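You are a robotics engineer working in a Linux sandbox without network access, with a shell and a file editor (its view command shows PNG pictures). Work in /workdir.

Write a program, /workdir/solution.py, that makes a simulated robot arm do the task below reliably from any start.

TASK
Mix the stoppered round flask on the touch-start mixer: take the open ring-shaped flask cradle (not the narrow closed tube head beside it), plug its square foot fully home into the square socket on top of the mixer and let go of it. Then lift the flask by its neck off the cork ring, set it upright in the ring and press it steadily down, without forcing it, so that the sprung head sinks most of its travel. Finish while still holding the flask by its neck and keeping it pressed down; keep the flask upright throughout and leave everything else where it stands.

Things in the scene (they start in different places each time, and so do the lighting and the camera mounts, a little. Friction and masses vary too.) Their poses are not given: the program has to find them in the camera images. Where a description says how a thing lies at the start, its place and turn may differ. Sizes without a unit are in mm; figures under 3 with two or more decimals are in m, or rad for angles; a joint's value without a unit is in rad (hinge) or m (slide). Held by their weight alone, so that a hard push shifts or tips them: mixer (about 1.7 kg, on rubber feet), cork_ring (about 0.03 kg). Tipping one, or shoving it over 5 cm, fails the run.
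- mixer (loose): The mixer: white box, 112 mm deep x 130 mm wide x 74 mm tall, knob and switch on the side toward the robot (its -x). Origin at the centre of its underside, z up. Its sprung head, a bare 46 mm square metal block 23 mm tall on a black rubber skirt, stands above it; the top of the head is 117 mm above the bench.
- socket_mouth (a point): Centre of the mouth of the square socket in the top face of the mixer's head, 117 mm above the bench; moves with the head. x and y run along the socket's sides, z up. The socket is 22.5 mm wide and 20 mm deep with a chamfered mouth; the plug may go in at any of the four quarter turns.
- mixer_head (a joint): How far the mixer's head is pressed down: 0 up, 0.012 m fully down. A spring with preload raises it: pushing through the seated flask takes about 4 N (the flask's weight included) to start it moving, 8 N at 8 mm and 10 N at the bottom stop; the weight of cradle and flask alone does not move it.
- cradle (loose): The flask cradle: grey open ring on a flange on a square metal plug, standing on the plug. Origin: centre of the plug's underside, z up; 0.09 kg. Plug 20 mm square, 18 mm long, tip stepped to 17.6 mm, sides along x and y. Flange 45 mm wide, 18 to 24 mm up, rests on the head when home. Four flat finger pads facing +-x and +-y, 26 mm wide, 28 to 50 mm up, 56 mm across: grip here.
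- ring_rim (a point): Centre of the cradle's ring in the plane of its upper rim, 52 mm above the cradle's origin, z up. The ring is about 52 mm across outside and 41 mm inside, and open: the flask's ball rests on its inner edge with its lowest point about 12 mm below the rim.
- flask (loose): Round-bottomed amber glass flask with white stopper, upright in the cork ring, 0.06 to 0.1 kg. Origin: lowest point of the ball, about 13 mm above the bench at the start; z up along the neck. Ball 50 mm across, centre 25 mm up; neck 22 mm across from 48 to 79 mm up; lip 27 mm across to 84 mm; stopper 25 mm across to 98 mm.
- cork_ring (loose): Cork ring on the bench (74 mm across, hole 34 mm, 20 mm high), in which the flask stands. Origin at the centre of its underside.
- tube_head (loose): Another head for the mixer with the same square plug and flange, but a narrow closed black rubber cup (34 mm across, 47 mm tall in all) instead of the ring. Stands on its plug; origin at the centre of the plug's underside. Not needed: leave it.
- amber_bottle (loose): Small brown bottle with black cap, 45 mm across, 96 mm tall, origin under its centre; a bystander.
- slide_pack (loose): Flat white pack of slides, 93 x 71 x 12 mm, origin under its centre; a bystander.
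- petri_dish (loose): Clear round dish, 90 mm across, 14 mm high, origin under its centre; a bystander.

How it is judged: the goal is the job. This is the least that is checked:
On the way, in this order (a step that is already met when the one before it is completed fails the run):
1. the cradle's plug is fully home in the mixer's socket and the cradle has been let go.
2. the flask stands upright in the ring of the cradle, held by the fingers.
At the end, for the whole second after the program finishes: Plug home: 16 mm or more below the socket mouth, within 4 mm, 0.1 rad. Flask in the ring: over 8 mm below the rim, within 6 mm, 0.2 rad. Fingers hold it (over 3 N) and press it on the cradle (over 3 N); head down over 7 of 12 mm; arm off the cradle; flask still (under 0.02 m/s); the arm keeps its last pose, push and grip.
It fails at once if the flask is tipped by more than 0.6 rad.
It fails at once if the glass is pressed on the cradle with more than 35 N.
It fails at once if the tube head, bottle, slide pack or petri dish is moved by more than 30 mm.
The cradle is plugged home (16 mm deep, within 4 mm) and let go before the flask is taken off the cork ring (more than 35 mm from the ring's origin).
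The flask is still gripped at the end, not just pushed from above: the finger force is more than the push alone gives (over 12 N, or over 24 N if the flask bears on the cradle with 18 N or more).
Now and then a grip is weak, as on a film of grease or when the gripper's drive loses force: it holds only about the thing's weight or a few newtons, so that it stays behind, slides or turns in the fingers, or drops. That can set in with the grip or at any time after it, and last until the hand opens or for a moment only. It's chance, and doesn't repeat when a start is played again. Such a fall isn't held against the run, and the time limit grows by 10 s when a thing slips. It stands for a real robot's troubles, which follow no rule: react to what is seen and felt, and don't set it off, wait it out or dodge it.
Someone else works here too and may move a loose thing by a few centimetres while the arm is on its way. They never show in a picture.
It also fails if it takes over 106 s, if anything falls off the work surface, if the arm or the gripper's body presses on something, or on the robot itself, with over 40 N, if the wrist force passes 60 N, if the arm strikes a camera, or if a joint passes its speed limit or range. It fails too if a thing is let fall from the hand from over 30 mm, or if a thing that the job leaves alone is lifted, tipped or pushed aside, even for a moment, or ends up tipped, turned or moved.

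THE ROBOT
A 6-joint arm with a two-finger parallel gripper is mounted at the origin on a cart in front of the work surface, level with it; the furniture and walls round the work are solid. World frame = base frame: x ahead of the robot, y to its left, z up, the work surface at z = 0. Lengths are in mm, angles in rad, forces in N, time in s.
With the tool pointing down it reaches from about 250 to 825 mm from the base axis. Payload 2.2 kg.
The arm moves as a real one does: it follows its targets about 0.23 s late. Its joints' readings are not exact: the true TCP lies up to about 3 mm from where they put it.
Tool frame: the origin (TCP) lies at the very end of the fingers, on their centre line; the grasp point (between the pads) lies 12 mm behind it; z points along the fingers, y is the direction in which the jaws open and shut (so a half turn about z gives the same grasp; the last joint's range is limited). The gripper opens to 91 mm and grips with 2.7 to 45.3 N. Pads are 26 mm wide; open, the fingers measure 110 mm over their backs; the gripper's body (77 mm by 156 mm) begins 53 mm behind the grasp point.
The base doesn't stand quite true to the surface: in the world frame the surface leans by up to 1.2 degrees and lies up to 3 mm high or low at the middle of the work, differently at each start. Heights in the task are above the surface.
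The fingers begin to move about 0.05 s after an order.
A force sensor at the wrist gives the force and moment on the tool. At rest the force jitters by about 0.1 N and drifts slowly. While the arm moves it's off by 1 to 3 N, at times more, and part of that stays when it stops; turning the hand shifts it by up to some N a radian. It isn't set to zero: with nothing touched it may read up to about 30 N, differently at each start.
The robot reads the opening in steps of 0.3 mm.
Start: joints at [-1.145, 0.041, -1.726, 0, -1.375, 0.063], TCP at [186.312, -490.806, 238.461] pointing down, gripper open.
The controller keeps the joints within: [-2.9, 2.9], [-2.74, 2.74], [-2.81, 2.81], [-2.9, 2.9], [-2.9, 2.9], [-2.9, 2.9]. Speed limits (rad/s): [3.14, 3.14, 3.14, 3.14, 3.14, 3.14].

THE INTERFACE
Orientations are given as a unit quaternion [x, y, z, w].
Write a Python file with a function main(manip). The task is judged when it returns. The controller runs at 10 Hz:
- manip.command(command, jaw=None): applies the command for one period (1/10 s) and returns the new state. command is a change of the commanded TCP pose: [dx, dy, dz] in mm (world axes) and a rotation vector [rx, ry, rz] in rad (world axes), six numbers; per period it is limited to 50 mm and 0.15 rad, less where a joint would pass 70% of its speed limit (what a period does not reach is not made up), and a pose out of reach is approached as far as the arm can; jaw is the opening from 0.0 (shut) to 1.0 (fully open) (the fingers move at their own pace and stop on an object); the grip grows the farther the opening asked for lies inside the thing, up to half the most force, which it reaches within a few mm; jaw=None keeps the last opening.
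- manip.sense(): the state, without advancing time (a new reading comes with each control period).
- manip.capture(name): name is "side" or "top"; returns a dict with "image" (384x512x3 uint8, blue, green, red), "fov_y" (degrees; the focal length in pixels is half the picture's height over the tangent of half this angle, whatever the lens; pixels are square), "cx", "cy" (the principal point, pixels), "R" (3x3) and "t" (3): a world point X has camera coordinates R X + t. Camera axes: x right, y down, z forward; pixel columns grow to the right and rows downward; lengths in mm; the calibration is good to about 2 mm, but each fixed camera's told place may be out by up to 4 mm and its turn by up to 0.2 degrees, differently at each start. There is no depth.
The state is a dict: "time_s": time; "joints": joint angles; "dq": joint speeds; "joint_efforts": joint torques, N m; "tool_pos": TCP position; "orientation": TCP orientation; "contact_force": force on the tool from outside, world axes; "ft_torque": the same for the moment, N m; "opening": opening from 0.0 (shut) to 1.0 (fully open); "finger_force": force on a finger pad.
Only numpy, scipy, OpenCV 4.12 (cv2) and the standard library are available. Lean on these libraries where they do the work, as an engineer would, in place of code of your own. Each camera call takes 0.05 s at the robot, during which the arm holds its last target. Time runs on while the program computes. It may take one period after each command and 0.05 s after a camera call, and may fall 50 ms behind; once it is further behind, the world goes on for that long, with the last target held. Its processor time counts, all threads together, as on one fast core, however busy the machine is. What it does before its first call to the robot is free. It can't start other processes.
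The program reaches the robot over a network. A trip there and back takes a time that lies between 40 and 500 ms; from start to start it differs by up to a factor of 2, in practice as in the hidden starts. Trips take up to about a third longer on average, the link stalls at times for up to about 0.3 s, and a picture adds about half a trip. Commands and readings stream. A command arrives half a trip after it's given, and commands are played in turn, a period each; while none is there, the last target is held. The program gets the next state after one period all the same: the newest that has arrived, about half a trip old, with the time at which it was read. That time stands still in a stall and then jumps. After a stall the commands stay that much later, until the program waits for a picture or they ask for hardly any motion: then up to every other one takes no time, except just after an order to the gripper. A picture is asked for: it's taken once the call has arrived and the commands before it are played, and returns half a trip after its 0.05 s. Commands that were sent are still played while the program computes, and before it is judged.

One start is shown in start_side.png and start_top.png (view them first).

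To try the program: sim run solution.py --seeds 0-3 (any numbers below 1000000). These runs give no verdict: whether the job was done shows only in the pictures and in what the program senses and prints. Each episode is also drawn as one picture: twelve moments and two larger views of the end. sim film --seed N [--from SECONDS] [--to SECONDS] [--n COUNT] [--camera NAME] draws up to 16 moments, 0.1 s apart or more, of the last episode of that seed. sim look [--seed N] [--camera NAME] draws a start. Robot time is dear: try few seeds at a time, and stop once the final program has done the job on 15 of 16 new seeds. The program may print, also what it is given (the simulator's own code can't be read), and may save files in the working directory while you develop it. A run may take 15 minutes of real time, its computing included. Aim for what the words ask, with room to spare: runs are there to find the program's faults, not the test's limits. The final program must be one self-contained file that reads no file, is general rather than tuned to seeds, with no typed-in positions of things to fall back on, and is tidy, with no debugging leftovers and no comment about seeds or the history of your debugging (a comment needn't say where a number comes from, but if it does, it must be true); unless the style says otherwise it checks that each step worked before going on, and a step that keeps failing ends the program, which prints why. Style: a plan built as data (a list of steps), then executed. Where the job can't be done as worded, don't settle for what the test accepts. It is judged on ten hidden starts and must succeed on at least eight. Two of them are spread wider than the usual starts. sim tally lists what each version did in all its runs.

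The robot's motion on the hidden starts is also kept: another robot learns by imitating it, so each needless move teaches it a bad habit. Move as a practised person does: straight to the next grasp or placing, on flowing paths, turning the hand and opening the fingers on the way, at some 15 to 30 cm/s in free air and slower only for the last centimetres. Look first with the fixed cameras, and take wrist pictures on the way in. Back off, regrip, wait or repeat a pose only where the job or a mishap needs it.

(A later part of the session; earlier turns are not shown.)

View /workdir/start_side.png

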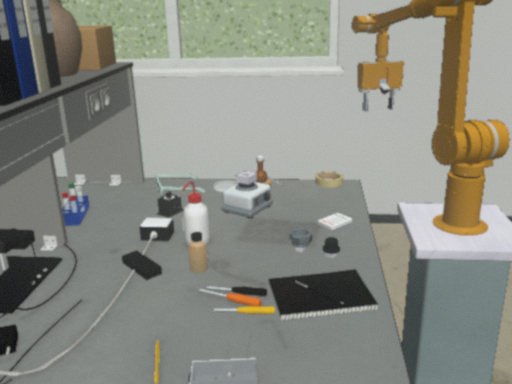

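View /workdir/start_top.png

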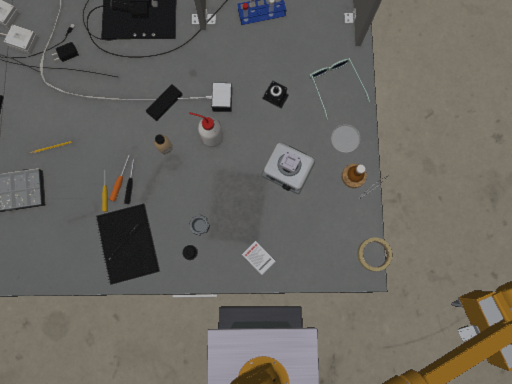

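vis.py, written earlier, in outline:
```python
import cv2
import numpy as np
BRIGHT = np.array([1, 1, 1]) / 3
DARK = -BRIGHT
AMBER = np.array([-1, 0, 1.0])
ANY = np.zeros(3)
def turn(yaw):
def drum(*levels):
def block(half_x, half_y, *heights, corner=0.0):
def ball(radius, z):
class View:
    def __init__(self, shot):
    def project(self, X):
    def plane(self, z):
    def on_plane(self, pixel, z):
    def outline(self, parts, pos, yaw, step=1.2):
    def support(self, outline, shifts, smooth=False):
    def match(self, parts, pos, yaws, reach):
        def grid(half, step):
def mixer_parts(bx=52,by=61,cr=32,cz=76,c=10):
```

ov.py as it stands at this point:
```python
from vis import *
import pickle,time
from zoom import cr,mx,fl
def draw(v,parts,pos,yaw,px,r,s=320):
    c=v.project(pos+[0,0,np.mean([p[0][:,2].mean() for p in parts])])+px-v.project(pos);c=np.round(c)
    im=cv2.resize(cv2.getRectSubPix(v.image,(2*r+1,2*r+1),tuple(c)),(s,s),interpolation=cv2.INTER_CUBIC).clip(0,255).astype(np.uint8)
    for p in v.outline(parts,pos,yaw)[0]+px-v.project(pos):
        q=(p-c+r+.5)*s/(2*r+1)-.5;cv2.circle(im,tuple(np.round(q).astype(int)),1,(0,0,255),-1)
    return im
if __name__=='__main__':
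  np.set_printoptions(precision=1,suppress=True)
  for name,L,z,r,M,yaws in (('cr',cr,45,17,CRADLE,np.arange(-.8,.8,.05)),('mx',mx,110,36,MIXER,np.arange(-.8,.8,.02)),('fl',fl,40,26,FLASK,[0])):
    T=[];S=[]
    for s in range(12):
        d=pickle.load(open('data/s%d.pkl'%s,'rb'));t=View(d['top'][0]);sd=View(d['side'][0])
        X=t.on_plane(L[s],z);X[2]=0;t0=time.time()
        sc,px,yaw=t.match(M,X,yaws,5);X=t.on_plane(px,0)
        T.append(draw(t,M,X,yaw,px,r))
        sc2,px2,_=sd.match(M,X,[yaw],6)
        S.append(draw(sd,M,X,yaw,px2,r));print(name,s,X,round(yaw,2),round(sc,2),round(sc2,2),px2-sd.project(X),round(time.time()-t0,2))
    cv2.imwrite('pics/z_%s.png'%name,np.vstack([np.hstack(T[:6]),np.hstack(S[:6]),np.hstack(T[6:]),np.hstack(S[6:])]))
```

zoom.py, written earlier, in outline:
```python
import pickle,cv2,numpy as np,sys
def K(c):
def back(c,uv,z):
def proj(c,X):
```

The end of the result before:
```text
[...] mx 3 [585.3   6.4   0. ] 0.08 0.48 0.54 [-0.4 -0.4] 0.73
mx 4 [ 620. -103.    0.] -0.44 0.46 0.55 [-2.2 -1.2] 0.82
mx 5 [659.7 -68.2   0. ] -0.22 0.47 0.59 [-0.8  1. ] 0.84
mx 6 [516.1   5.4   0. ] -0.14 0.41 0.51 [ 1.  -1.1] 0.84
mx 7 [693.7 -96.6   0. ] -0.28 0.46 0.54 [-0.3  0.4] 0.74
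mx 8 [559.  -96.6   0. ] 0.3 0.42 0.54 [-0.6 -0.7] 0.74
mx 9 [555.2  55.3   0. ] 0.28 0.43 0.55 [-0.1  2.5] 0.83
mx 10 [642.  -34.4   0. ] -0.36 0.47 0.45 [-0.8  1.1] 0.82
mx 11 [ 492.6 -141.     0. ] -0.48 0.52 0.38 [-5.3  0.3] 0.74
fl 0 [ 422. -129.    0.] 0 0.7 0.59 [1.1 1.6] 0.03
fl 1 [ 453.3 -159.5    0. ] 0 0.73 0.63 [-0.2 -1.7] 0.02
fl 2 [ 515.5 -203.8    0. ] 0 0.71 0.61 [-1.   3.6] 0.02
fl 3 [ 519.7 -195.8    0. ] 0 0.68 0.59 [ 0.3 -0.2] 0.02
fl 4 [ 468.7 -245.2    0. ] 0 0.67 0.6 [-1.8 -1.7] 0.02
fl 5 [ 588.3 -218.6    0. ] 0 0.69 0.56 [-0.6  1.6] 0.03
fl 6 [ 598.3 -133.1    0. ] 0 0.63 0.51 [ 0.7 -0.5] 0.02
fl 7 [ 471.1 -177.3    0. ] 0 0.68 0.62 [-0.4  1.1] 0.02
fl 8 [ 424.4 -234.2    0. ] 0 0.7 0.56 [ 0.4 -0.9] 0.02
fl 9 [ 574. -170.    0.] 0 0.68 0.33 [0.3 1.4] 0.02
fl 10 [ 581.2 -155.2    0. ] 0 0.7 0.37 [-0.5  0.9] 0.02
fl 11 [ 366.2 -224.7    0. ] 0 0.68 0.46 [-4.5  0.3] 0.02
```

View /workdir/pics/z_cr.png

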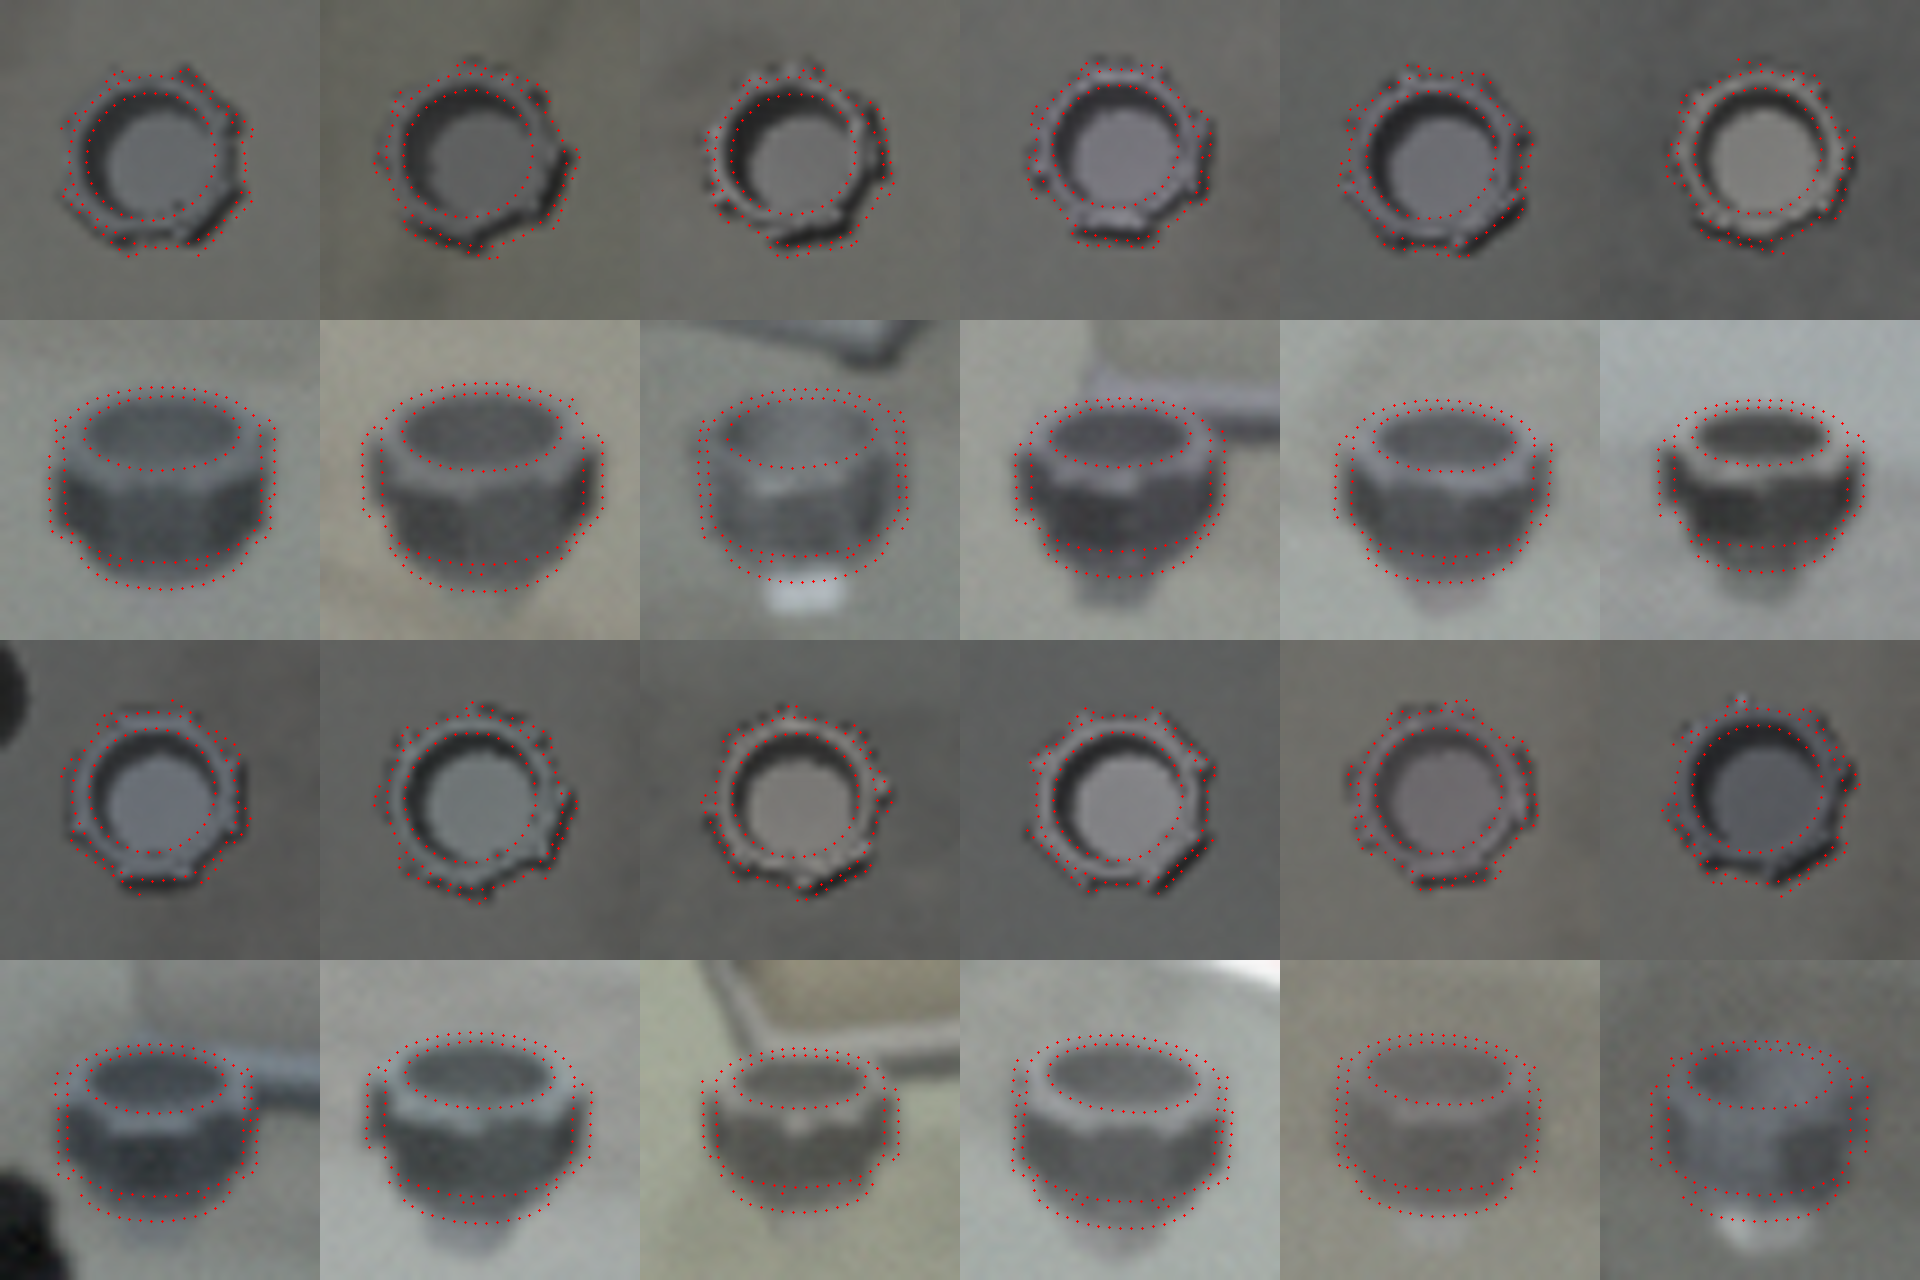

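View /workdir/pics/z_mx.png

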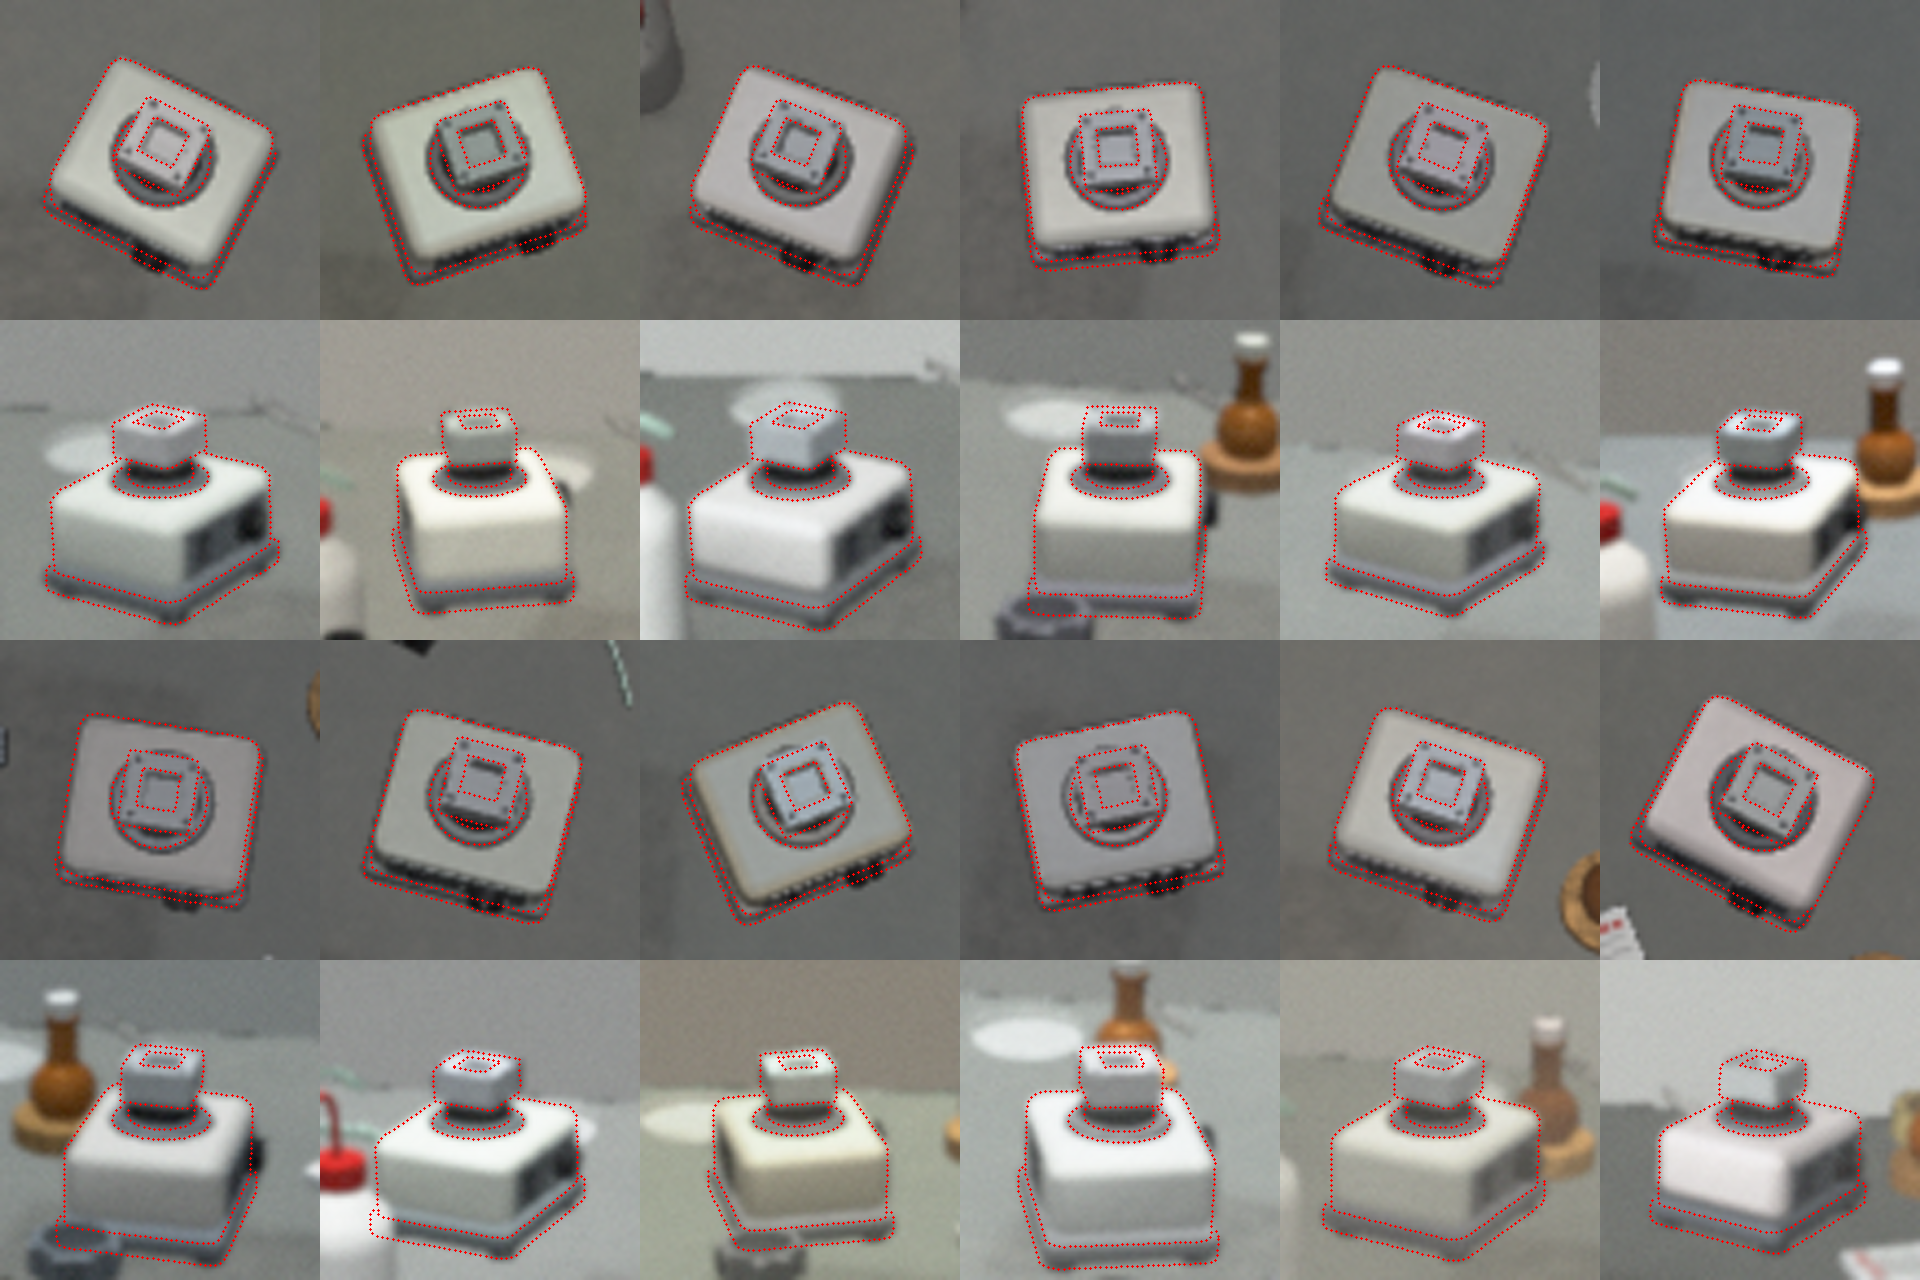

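```bash
cd /workdir; cat > tune.py <<'E'
from vis import *
from ov import draw
import pickle,time
from zoom import cr,mx,fl
from scipy.spatial.transform import Rotation as Ro
np.set_printoptions(precision=2,suppress=True,linewidth=180)
shots=pickle.load(open('data/ex1.pkl','rb'))[1][1:]+pickle.load(open('data/ex2.pkl','rb'))[1][:2]
H=[]
for h in shots:
    R=Ro.from_quat(h['s']['orientation']).as_matrix()
    H.append((View(h['top']),View(h['side']),h['s']['tool_pos'],np.arctan2(R[1,0],R[0,0])))
def hp(p):
    return [(block(p[0],p[1],p[2],p[3]),AMBER),(block(p[4],p[5],p[3]),-AMBER),(drum((18,p[3]),(18,p[3]+120)),None)]
def ev(p): return np.mean([v.match(hp(p),X,[y],5)[0] for t,s,X,y in H for v in (t,s)])
def climb(ev,p,free):
    b=ev(p)
    for st in (2,1,.5):
        ch=True
        while ch:
            ch=False
            for i in free:
                for d in (st,-st):
                    q=list(p);q[i]+=d;e=ev(q)
                    if e>b+1e-4:b,p,ch=e,q,True;break
        print(st,p,b)
    return p
if __name__=='__main__':
    p=climb(ev,[21,78,72,152,19,74],range(6))
    T=[];S=[]
    for t,s,X,y in H:
        o=[]
        for v,L in ((t,T),(s,S)):
            sc,px,_=v.match(hp(p),X,[y],5);o+=[sc,*(px-v.project(X))];L.append(draw(v,hp(p)[:2]+[(hp(p)[2][0],None)],X,y,px,45,380))
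        print(X,round(y,2),np.array(o))
    cv2.imwrite('pics/v1.png',np.vstack([np.hstack(T[:5]),np.hstack(S[:5]),np.hstack(T[5:10]),np.hstack(S[5:10])]))
    D=[]
    for s in range(12):
        d=pickle.load(open('data/s%d.pkl'%s,'rb'));t=View(d['top'][0]);sd=View(d['side'][0])
        X=t.on_plane(mx[s],110);X[2]=0
        sc,px,yaw=t.match(MIXER,X,np.arange(-.6,.6,.02),5);X=t.on_plane(px,0)
        _,px2,_=sd.match(MIXER,X,[yaw],7)
        D+=[(t,X,yaw),(sd,sd.on_plane(px2,0),yaw)]
    def mp(p):
        return [(block(p[0],p[1],p[2],p[3],corner=p[4]),ANY),(np.vstack([block(p[5],p[6],p[3],p[7],corner=p[8]),block(p[5]-p[9],p[6]-p[9],74,corner=p[8]/2)]),ANY),
         (drum((p[10],74),(p[10],p[11])),DARK),(drum((p[12],77),(p[12],94)),DARK),(block(23,23,94,117,corner=p[13]),ANY),(block(p[14],p[14],117),DARK)]
    climb(lambda p:np.mean([v.match(mp(p),X,[y],0)[0] for v,X,y in D]),[56,65,5,18,10,52,61,68,10,5,32,76,21,3,12.5],range(15))
E
time python3 tune.py
```

View /workdir/pics/v1.png

```text
2 [23, 78, 68, 154, 19, 72] 0.5355479
1 [22, 78, 67, 154, 19, 72] 0.53907007
0.5 [22.5, 78, 67.0, 154, 19.5, 72] 0.54122525
[517.11 281.64 200.81] -0.0 [ 0.49 -1.7  -2.9   0.6   0.   -4.2 ]
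[517.15 281.66 100.91] 0.7 [ 0.47 -1.6  -3.    0.62  0.2  -3.4 ]
[517.11 281.65 100.82] -0.7 [ 0.58 -1.7  -2.3   0.58  0.6  -3.3 ]
[517.1  199.65 200.77] 1.57 [ 0.62 -1.8  -2.8   0.65 -0.1  -3.4 ]
[616.13 -23.57 190.84] 0.0 [ 0.45 -0.4  -3.4   0.58 -0.4  -2.9 ]
[616.13 -23.58 190.84] 1.57 [ 0.54 -0.1  -3.6   0.62 -0.4  -3.  ]
[616.12 -23.29 190.8 ] -1.57 [ 0.54  0.   -3.6   0.55 -0.4  -2.6 ]
[ 422.18 -127.28  190.82] -0.0 [ 0.39  0.6  -2.5   0.64 -0.1  -3.1 ]
[ 422.15 -127.28  190.81] -0.8 [ 0.39  0.7  -2.2   0.55 -0.1  -2.5 ]
[ 419.11 -124.37  150.81] -1.57 [ 0.47  0.6  -2.    0.58  0.   -2.8 ]
[ 419.16 -124.39  100.87] -1.57 [ 0.46  0.4  -1.8   0.56  0.3  -2.6 ]
2 [54, 59, 3, 14, 10, 54, 59, 64, 8, 7, 34, 76, 23, 5, 0.5] 0.55285025
1 [54, 60, 3, 14, 9, 54, 59, 63, 8, 7, 35, 75, 23, 5, 0.5] 0.55550957
Traceback (most recent call last):
  File "/workdir/tune.py", line 46, in <module>
    climb(lambda p:np.mean([v.match(mp(p),X,[y],0)[0] for v,X,y in D]),[56,65,5,18,10,52,61,68,10,5,32,76,21,3,12.5],range(15))
    ~~~~~^^^^^^^^^^^^^^^^^^^^^^^^^^^^^^^^^^^^^^^^^^^^^^^^^^^^^^^^^^^^^^^^^^^^^^^^^^^^^^^^^^^^^^^^^^^^^^^^^^^^^^^^^^^^^^^^^^^^^^
  File "/workdir/tune.py", line 23, in climb
    q=list(p);q[i]+=d;e=ev(q)
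                        ~~^^^
  File "/workdir/tune.py", line 46, in <lambda>
    climb(lambda p:np.mean([v.match(mp(p),X,[y],0)[0] for v,X,y in D]),[56,65,5,18,10,52,61,68,10,5,32,76,21,3,12.5],range(15))
                            ~~~~~~~^^^^^^^^^^^^^^^
  File "/workdir/vis.py", line 93, in match
    score = self.support(outline, shifts, step < 1)
  File "/workdir/vis.py", line 76, in support
    gx, gy = (np.einsum("spc,pc->sp", cv2.remap(g, at, None, mode), tone) for g in (self.gx, self.gy))
    ^^^^^^
  File "/workdir/vis.py", line 76, in <genexpr>
    gx, gy = (np.einsum("spc,pc->sp", cv2.remap(g, at, None, mode), tone) for g in (self.gx, self.gy))
                                      ~~~~~~~~~^^^^^^^^^^^^^^^^^^^
cv2.error: OpenCV(4.12.0) /io/opencv/modules/imgproc/src/imgwarp.cpp:1703: error: (-215:Assertion failed) !_map1.empty() in function 'remap'


real	1m42.141s
user	1m39.735s
sys	0m2.606s
```

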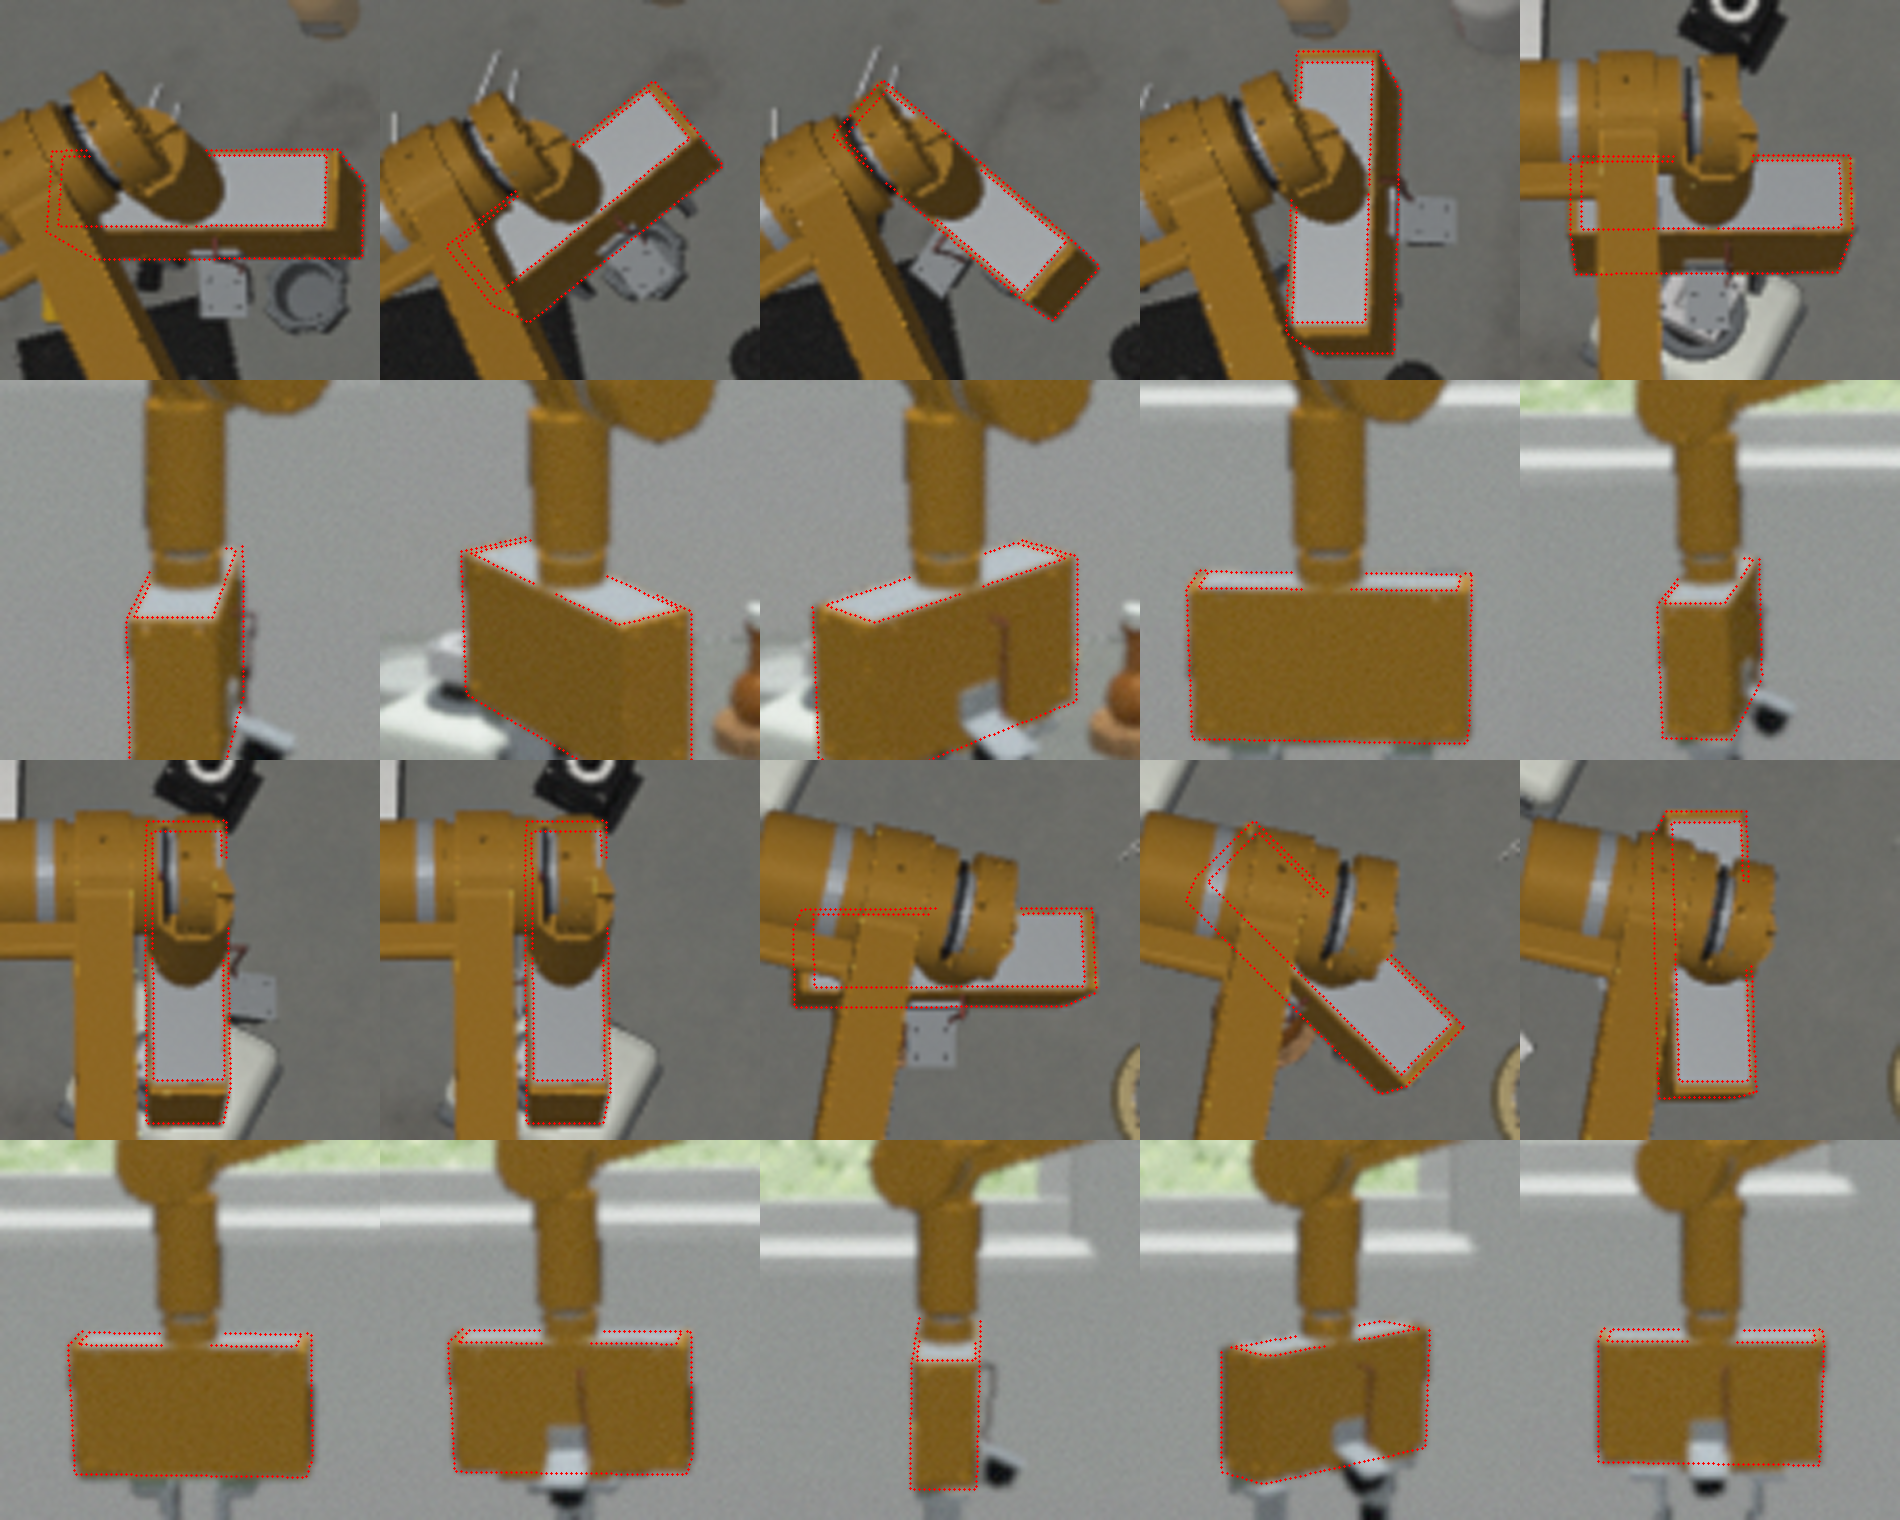

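```bash
cd /workdir; cat > t2.py <<'E'
from tune import *
# straightness of the bench's front edge (top camera)
for s in range(8):
    d=pickle.load(open('data/s%d.pkl'%s,'rb'));im=d['top'][0]['image'].astype(np.float32)
    g=cv2.GaussianBlur(im.sum(2),(0,0),.8);gy=np.gradient(g,axis=0);P=[]
    for u in list(range(3,150,3))+list(range(240,350,3)):
        c=gy[288:330,u];k=c.argmax()
        if 0<k<len(c)-1:P.append((u,288+k+.5*(c[k-1]-c[k+1])/(c[k-1]-2*c[k]+c[k+1])))
    P=np.array(P);ok=np.ones(len(P),bool)
    for th in (8,4,2,1,.7):
        f=np.polyfit((P[ok,0]-257)/466,P[ok,1],2);ok=abs(np.polyval(f,(P[:,0]-257)/466)-P[:,1])<th
    print(s,ok.sum(),f,'k1~',f[0]/(f[2]-189.5))
# finger tips against the body
for t,s,X,y in H:
    M=hp([22.5,78,77,164,19.5,72]);o=[]
    for v in (t,s):
        sc,px,_=v.match(M,X,[y],5);o+=[*(px-v.project(X))]
    print(X,np.array(o))
for (t,s,X,y),h in zip(H,shots):
    w=h['s']['opening']*91/2
    M=hp([22.5,78,77,164,19.5,72]);_,px,_=s.match(M,X,[y],5)
    out=[]
    for dz in np.arange(-10,10,.5):
        F=[(block(12,4.5,dz,dz+200)+[0,k*(w+4.5),0],ANY) for k in (-1,1)]
        o=s.outline(F,X,y,.3);k=(o[1][:,1]<-.5);o=[a[k] for a in o]
        out.append(s.support(o,(px-s.project(X))[None],True)[0])
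    print('tip',np.arange(-10,10,.5)[np.argmax(out)],max(out))
for s in range(12):
    d=pickle.load(open('data/s%d.pkl'%s,'rb'));X=d['s0']['tool_pos'];o=[]
    for c in ('top','side'):
        v=View(d[c][0]);sc,px,_=v.match(M,X,[-1.208],8);o+=[sc,*(px-v.project(X))]
    print(s,np.array(o))
E
python3 t2.py
```

```text
0 79 [ -0.12   0.1  304.15] k1~ -0.0010635618681261979
1 61 [  0.16  -8.71 294.52] k1~ 0.001553511893684434
2 66 [  0.91 -12.96 295.72] k1~ 0.008587667995901346
3 80 [  1.25  -5.63 296.86] k1~ 0.011645025386489101
4 73 [  0.32 -32.58 308.87] k1~ 0.0026516438292851587
5 78 [  0.4  -15.82 300.16] k1~ 0.0036412099276023437
6 66 [ -1.36   9.71 294.64] k1~ -0.012895800039354453
7 83 [ -0.26  -9.2  296.6 ] k1~ -0.002460327498662986
[517.11 281.64 200.81] [-1.1 -2.   0.1  0.4]
[517.15 281.66 100.91] [-0.9 -2.1  0.1  0.6]
[517.11 281.65 100.82] [-0.7 -1.5  0.7  0.8]
[517.1  199.65 200.77] [-1.  -1.9  0.   0.8]
[616.13 -23.57 190.84] [-0.6 -2.2 -0.3  0.7]
[616.13 -23.58 190.84] [-0.3 -2.4 -0.3  0.6]
[616.12 -23.29 190.8 ] [-0.1 -2.4 -0.2  0.9]
[ 422.18 -127.28  190.82] [ 0.1 -2.  -0.2  0.4]
[ 422.15 -127.28  190.81] [ 0.1 -1.6  0.   0.9]
[ 419.11 -124.37  150.81] [ 0.  -1.5  0.   0.6]
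[ 419.16 -124.39  100.87] [-0.1 -1.5  0.2  0.7]
tip -8.0 0.5545232
tip -7.5 0.48541084
tip -7.0 0.52528185
tip -8.0 0.41051522
tip -9.5 0.5352705
tip -8.5 0.3551362
tip -6.0 0.45924312
tip -7.0 0.41842562
tip -6.0 0.6133971
tip -7.5 0.46427885
tip 2.5 0.03560273
0 [ 0.22  1.3  -1.    0.5  -0.2   1.  ]
1 [ 0.24 -0.8   0.7   0.51  0.3  -1.4 ]
2 [ 0.28  1.2  -1.5   0.53 -2.    1.7 ]
3 [ 0.25  3.2  -1.    0.49  0.6  -2.8 ]
4 [ 0.19 -0.9   1.4   0.49 -1.6  -0.6 ]
5 [ 0.24  0.8   0.    0.45 -0.6  -0.3 ]
6 [ 0.31  1.7  -0.8   0.49  0.8  -0.8 ]
7 [ 0.27  1.8  -0.3   0.47 -0.2  -0.2 ]
8 [ 0.19  3.2  -0.3   0.43  0.5  -1.4 ]
9 [ 0.24  1.2  -1.6   0.51 -2.    0.5 ]
10 [ 0.31  0.5  -0.5   0.47 -0.6  -0.1 ]
11 [ 0.25  1.8   1.6   0.54 -3.   -1.5 ]
```

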